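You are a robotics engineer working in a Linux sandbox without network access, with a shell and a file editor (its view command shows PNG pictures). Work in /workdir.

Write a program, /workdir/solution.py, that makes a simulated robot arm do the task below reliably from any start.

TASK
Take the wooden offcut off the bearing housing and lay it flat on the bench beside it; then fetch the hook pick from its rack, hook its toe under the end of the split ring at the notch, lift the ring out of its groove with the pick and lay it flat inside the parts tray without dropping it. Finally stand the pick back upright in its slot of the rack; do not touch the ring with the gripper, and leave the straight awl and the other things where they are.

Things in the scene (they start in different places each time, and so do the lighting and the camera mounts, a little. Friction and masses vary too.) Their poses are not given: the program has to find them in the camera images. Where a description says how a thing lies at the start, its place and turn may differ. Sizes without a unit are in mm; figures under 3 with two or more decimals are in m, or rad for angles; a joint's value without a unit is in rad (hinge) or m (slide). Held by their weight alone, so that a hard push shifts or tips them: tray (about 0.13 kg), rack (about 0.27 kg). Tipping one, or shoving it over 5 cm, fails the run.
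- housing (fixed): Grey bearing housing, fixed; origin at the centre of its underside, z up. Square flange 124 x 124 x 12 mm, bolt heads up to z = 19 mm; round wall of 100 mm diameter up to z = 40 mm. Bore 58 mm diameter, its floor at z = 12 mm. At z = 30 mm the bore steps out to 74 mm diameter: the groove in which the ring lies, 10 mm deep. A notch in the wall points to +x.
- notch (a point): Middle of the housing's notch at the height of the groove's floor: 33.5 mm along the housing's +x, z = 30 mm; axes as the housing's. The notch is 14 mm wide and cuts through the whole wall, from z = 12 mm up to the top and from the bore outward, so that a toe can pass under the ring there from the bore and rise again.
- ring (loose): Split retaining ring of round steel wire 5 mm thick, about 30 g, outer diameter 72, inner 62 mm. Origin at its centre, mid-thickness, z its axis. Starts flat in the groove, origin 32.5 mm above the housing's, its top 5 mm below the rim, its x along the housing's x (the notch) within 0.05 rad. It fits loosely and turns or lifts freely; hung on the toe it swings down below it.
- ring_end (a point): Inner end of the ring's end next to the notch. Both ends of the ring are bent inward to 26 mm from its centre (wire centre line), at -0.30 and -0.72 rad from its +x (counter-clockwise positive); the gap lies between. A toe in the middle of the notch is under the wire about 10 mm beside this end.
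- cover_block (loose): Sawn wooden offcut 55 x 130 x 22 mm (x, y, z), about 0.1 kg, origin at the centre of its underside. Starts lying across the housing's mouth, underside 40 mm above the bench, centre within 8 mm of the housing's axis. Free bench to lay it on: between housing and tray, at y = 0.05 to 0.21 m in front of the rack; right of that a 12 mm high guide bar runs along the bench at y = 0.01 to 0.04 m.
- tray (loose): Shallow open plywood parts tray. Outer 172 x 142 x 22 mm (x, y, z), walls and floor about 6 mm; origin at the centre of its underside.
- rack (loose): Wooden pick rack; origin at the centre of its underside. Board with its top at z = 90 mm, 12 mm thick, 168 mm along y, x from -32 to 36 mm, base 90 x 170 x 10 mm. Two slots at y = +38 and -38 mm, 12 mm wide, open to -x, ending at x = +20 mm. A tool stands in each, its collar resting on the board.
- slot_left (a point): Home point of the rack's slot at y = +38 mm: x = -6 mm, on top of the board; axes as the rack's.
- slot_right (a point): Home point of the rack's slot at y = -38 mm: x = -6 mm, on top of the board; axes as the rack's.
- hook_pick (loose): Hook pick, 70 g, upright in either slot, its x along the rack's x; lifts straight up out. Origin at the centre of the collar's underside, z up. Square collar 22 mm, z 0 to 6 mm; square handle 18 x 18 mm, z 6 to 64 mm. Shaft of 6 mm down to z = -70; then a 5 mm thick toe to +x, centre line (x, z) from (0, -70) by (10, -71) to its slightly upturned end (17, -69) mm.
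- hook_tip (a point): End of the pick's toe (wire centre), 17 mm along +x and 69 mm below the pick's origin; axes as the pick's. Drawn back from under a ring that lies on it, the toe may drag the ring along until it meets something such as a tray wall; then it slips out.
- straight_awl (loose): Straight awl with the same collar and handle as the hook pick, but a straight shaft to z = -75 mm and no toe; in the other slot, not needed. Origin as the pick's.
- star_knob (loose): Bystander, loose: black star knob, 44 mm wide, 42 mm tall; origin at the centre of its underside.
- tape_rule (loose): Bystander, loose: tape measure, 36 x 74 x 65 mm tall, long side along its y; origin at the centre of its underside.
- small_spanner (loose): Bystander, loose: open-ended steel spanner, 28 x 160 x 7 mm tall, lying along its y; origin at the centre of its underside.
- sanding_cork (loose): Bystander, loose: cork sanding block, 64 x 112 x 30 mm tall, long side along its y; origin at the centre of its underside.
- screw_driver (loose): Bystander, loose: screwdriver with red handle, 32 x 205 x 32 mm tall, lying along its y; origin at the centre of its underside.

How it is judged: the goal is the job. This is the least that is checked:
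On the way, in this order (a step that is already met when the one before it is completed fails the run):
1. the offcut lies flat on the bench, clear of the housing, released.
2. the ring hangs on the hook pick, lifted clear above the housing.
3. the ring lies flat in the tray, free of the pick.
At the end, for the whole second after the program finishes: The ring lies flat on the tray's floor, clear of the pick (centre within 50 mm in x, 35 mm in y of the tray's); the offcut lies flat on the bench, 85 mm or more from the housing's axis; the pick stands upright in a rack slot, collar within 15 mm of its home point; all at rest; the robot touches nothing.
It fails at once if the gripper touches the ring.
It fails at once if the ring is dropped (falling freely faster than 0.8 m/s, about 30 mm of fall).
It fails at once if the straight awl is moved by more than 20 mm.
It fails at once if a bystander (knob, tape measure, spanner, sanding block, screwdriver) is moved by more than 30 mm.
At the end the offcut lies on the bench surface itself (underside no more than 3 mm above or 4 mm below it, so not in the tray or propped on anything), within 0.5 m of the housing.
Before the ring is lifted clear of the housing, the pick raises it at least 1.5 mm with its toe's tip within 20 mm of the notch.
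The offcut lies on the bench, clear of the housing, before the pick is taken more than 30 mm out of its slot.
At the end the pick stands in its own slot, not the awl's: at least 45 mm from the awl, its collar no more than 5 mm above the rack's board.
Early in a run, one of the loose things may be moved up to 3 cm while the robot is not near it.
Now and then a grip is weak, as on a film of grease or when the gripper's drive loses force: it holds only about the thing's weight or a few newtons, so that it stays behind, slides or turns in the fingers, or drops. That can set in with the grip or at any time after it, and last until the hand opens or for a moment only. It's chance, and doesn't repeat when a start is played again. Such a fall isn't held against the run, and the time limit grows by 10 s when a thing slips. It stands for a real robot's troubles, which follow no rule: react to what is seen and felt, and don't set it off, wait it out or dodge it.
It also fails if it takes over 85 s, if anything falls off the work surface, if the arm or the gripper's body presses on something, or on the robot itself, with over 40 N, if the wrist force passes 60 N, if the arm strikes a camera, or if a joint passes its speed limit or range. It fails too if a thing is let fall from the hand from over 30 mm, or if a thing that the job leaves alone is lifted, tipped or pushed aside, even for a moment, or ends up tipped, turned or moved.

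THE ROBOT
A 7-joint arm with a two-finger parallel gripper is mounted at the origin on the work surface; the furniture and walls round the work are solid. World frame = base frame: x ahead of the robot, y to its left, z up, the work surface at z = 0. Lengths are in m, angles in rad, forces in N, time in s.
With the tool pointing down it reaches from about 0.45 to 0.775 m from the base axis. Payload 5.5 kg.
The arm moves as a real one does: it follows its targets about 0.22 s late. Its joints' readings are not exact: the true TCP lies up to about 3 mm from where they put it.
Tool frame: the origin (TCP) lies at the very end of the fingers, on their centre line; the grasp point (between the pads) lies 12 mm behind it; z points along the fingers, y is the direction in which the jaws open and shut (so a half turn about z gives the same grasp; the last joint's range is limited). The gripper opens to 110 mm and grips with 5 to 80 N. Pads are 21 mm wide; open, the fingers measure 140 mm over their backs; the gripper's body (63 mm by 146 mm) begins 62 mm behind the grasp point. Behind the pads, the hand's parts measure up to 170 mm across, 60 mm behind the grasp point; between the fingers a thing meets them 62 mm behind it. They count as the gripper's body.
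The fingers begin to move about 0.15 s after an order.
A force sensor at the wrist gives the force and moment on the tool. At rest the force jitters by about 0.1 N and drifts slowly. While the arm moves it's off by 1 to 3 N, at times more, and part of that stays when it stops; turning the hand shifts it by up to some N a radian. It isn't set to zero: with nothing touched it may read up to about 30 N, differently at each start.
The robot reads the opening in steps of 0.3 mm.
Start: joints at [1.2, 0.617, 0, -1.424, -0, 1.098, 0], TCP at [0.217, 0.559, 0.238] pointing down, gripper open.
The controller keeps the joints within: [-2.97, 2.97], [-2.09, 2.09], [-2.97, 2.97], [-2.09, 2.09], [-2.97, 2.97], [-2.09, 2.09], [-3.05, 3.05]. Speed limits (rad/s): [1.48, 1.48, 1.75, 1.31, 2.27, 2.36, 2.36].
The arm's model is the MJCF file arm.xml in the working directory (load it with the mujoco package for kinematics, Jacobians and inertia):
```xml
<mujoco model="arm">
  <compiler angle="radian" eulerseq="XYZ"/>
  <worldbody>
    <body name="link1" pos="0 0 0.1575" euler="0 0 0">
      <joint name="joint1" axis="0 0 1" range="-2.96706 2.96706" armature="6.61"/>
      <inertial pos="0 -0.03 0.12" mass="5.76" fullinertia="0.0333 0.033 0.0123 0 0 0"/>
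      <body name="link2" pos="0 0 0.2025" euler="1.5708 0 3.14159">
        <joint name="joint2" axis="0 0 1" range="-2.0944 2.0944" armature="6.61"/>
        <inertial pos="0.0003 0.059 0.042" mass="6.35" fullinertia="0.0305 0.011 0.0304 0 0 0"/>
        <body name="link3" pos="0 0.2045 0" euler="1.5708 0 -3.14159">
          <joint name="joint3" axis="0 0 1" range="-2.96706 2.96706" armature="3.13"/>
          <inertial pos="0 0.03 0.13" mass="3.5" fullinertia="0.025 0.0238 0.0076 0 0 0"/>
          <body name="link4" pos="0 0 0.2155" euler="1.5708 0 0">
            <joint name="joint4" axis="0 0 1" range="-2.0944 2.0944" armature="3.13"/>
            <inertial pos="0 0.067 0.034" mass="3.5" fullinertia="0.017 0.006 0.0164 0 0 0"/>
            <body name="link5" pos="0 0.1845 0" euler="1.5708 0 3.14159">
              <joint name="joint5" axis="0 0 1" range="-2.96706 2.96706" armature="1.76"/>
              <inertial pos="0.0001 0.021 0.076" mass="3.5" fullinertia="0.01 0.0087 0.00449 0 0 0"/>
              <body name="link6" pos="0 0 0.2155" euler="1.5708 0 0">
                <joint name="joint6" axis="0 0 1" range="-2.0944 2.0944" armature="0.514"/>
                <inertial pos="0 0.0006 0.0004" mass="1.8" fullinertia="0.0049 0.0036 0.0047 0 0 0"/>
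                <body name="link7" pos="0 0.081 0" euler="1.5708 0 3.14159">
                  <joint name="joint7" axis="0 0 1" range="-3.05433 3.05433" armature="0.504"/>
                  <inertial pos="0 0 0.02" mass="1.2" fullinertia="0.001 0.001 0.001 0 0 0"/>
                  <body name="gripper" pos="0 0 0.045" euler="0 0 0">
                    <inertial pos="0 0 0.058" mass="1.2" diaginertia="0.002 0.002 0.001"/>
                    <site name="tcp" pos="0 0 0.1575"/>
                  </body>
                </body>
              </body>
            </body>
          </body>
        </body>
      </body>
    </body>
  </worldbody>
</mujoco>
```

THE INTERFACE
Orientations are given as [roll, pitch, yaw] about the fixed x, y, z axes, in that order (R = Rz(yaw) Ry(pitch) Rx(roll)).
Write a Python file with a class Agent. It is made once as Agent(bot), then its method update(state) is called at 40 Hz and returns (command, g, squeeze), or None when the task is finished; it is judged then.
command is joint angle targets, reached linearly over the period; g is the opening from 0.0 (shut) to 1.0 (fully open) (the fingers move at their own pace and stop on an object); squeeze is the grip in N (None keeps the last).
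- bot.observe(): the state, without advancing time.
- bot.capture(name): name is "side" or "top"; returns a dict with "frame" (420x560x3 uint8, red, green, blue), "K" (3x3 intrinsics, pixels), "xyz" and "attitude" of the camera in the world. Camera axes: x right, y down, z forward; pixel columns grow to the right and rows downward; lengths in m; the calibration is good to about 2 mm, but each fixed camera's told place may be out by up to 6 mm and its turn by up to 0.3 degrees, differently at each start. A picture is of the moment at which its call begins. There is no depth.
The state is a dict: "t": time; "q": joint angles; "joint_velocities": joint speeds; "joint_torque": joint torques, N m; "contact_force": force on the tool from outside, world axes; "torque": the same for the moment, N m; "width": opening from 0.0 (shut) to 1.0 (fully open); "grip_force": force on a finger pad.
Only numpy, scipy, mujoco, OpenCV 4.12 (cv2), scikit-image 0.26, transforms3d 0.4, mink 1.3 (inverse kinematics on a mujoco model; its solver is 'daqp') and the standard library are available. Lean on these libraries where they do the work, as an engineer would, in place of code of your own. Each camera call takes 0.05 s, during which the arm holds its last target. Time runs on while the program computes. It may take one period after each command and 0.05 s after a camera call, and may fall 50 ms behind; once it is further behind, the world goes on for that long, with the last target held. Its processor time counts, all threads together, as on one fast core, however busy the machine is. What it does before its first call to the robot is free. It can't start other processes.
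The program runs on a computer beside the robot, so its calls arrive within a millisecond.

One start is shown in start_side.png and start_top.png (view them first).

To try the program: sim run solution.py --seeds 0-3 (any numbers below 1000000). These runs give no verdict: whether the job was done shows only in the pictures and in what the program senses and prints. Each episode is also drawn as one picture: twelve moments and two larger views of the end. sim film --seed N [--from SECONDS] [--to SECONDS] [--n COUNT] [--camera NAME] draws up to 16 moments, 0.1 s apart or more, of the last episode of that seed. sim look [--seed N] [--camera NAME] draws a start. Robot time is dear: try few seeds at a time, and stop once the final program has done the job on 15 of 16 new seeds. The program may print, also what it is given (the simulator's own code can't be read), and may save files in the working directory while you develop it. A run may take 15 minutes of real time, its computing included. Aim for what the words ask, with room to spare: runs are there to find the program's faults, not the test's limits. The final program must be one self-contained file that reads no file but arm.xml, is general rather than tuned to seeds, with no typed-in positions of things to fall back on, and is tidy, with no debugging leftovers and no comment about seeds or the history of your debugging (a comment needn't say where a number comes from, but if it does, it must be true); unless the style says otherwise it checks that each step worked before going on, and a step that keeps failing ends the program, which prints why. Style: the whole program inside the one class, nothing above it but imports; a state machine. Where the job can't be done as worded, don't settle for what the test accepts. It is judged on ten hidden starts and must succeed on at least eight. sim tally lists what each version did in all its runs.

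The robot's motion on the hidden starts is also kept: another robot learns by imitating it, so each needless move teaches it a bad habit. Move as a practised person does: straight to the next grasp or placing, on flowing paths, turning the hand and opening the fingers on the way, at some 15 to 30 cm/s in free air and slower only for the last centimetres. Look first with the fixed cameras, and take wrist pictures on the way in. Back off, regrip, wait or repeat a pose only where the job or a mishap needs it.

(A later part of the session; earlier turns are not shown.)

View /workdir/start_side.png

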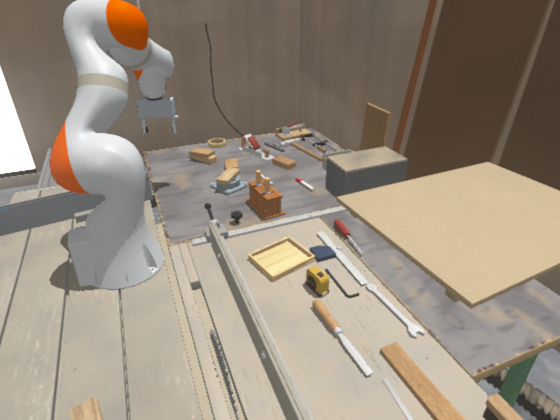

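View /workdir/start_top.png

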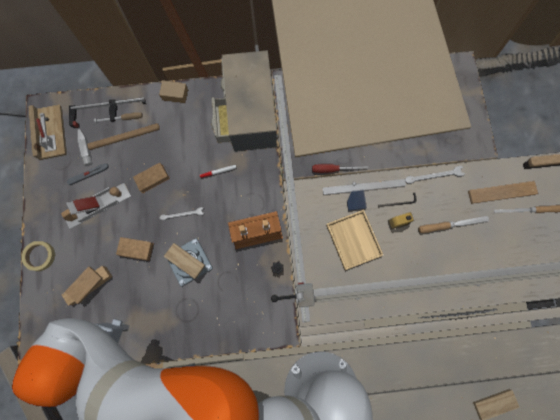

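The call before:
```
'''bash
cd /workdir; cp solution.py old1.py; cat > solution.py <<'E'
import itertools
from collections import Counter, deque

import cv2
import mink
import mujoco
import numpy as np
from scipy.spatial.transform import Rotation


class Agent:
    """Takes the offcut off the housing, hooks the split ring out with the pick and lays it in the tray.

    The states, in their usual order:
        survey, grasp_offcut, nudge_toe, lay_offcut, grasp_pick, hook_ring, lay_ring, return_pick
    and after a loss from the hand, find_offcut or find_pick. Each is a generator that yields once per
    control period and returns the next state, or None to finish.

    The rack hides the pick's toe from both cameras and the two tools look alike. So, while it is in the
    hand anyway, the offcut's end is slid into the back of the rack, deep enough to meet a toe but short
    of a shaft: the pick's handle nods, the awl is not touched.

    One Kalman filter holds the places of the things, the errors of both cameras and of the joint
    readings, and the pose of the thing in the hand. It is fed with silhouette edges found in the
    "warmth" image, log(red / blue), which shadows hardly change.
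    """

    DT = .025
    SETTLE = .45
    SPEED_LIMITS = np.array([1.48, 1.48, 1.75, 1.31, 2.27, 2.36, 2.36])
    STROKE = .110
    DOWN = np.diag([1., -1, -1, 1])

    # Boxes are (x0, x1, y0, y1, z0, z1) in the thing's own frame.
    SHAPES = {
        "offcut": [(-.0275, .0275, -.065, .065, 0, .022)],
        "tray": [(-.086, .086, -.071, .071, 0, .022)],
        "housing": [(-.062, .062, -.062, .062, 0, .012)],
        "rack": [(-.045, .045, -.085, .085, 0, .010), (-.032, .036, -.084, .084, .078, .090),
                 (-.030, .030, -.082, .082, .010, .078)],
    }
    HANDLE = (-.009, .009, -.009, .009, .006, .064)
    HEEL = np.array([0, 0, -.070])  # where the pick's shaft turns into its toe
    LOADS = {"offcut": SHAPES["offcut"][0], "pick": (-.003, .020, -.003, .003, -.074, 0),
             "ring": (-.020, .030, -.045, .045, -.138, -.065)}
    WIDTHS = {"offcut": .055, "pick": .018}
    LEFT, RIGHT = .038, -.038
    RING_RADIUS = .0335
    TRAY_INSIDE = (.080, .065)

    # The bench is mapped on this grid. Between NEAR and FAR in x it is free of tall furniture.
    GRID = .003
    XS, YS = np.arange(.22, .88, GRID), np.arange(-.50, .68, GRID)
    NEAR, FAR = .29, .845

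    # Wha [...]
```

View /workdir/a.png

```text
0 grasp_offcut [ 0.434 -0.145 -0.404] [0.43 0.15] 0.102 0.015
1 grasp_offcut [ 0.441 -0.139 -0.056] [0.42 0.18] 0.094 0.014
2 grasp_offcut [ 0.434 -0.136  0.213] [ 0.59 -0.07] 0.086 0.015
3 grasp_offcut [0.52  0.3   0.508] [0.41 0.16] 0.086 0.015
4 grasp_offcut [0.449 0.447 0.474] [0.42 0.13] 0.092 0.016
5 grasp_offcut [ 0.438 -0.282 -0.554] [0.41 0.17] 0.089 0.015
6 grasp_offcut [ 0.386  0.267 -0.328] [0.53 0.2 ] 0.097 0.015
7 grasp_offcut [ 0.36   0.395 -0.816] [0.39 0.21] 0.090 0.015
8 grasp_offcut [ 0.46  -0.143 -0.709] [0.42 0.14] 0.085 0.014
9 grasp_offcut [ 0.461 -0.215 -0.847] [0.42 0.16] 0.085 0.015
10 grasp_offcut [0.478 0.376 0.664] [0.48 0.21] 0.089 0.014
11 grasp_offcut [0.399 0.235 0.348] [0.39 0.39] 0.090 0.015
12 grasp_offcut [ 0.473 -0.174 -0.825] [0.42 0.17] 0.086 0.015
13 grasp_offcut [ 0.45  -0.227 -0.616] [0.43 0.15] 0.091 0.015
14 grasp_offcut [ 0.476 -0.124 -0.626] [ 0.39 -0.24] 0.089 0.015
15 grasp_offcut [0.53  0.439 0.385] [0.39 0.21] 0.090 0.015
12832 slip 0.0017 (0.043) nod 0.00 shift 0.000 stands True / out [False] [0.058, 0.15] [0.038, np.float64(0.0)] [0.038, np.float64(0.0)] 0.033
16140 slip 0.0026 (0.034) nod 0.12 shift 0.000 stands True / out [False] [0.055, 0.15] [0.035, np.float64(0.0)] [0.035, np.float64(0.0)] 0.032
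44864 slip 0.0014 (0.041) nod 0.00 shift 0.000 stands True / out [False] [0.073, 0.35] [0.045, 0.15] [None, None] 0.031
73567 slip 0.0003 (0.033) nod 0.10 shift 0.000 stands True / out [False] [0.073, 0.35] [0.043, 0.15] [None, None] 0.032
75803 slip 0.0025 (0.034) nod 0.09 shift 0.000 stands True / out [False] [0.058, 0.15] [0.035, np.float64(0.0)] [0.04, np.float64(0.0)] 0.031
78785 slip 0.0003 (0.032) nod 0.01 shift 0.000 stands True / out [False] [0.055, 0.15] [0.033, np.float64(0.0)] [0.038, np.float64(0.0)] 0.032
79329 slip 0.0026 (0.037) nod 0.01 shift 0.000 stands True / out [False] [0.05, 0.15] [0.03, np.float64(0.0)] [0.035, np.float64(0.0)] 0.033
83830 slip 0.0048 (0.041) nod 0.13 shift 0.000 stands True / out [False] [0.068, 0.35] [0.043, 0.15] [None, None] 0.034
84220 slip 0.0038 (0.037) nod 0.11 shift 0.000 stands True / out [False] [0.058, 0.15] [0.035, np.float64(0.0)] [0.033, np.float64(0.0)] 0.034
93721 slip 0.0010 (0.038) nod 0.00 shift 0.000 stands True / out [False] [0.07, 0.35] [0.043, 0.15] [None, None] 0.031
```

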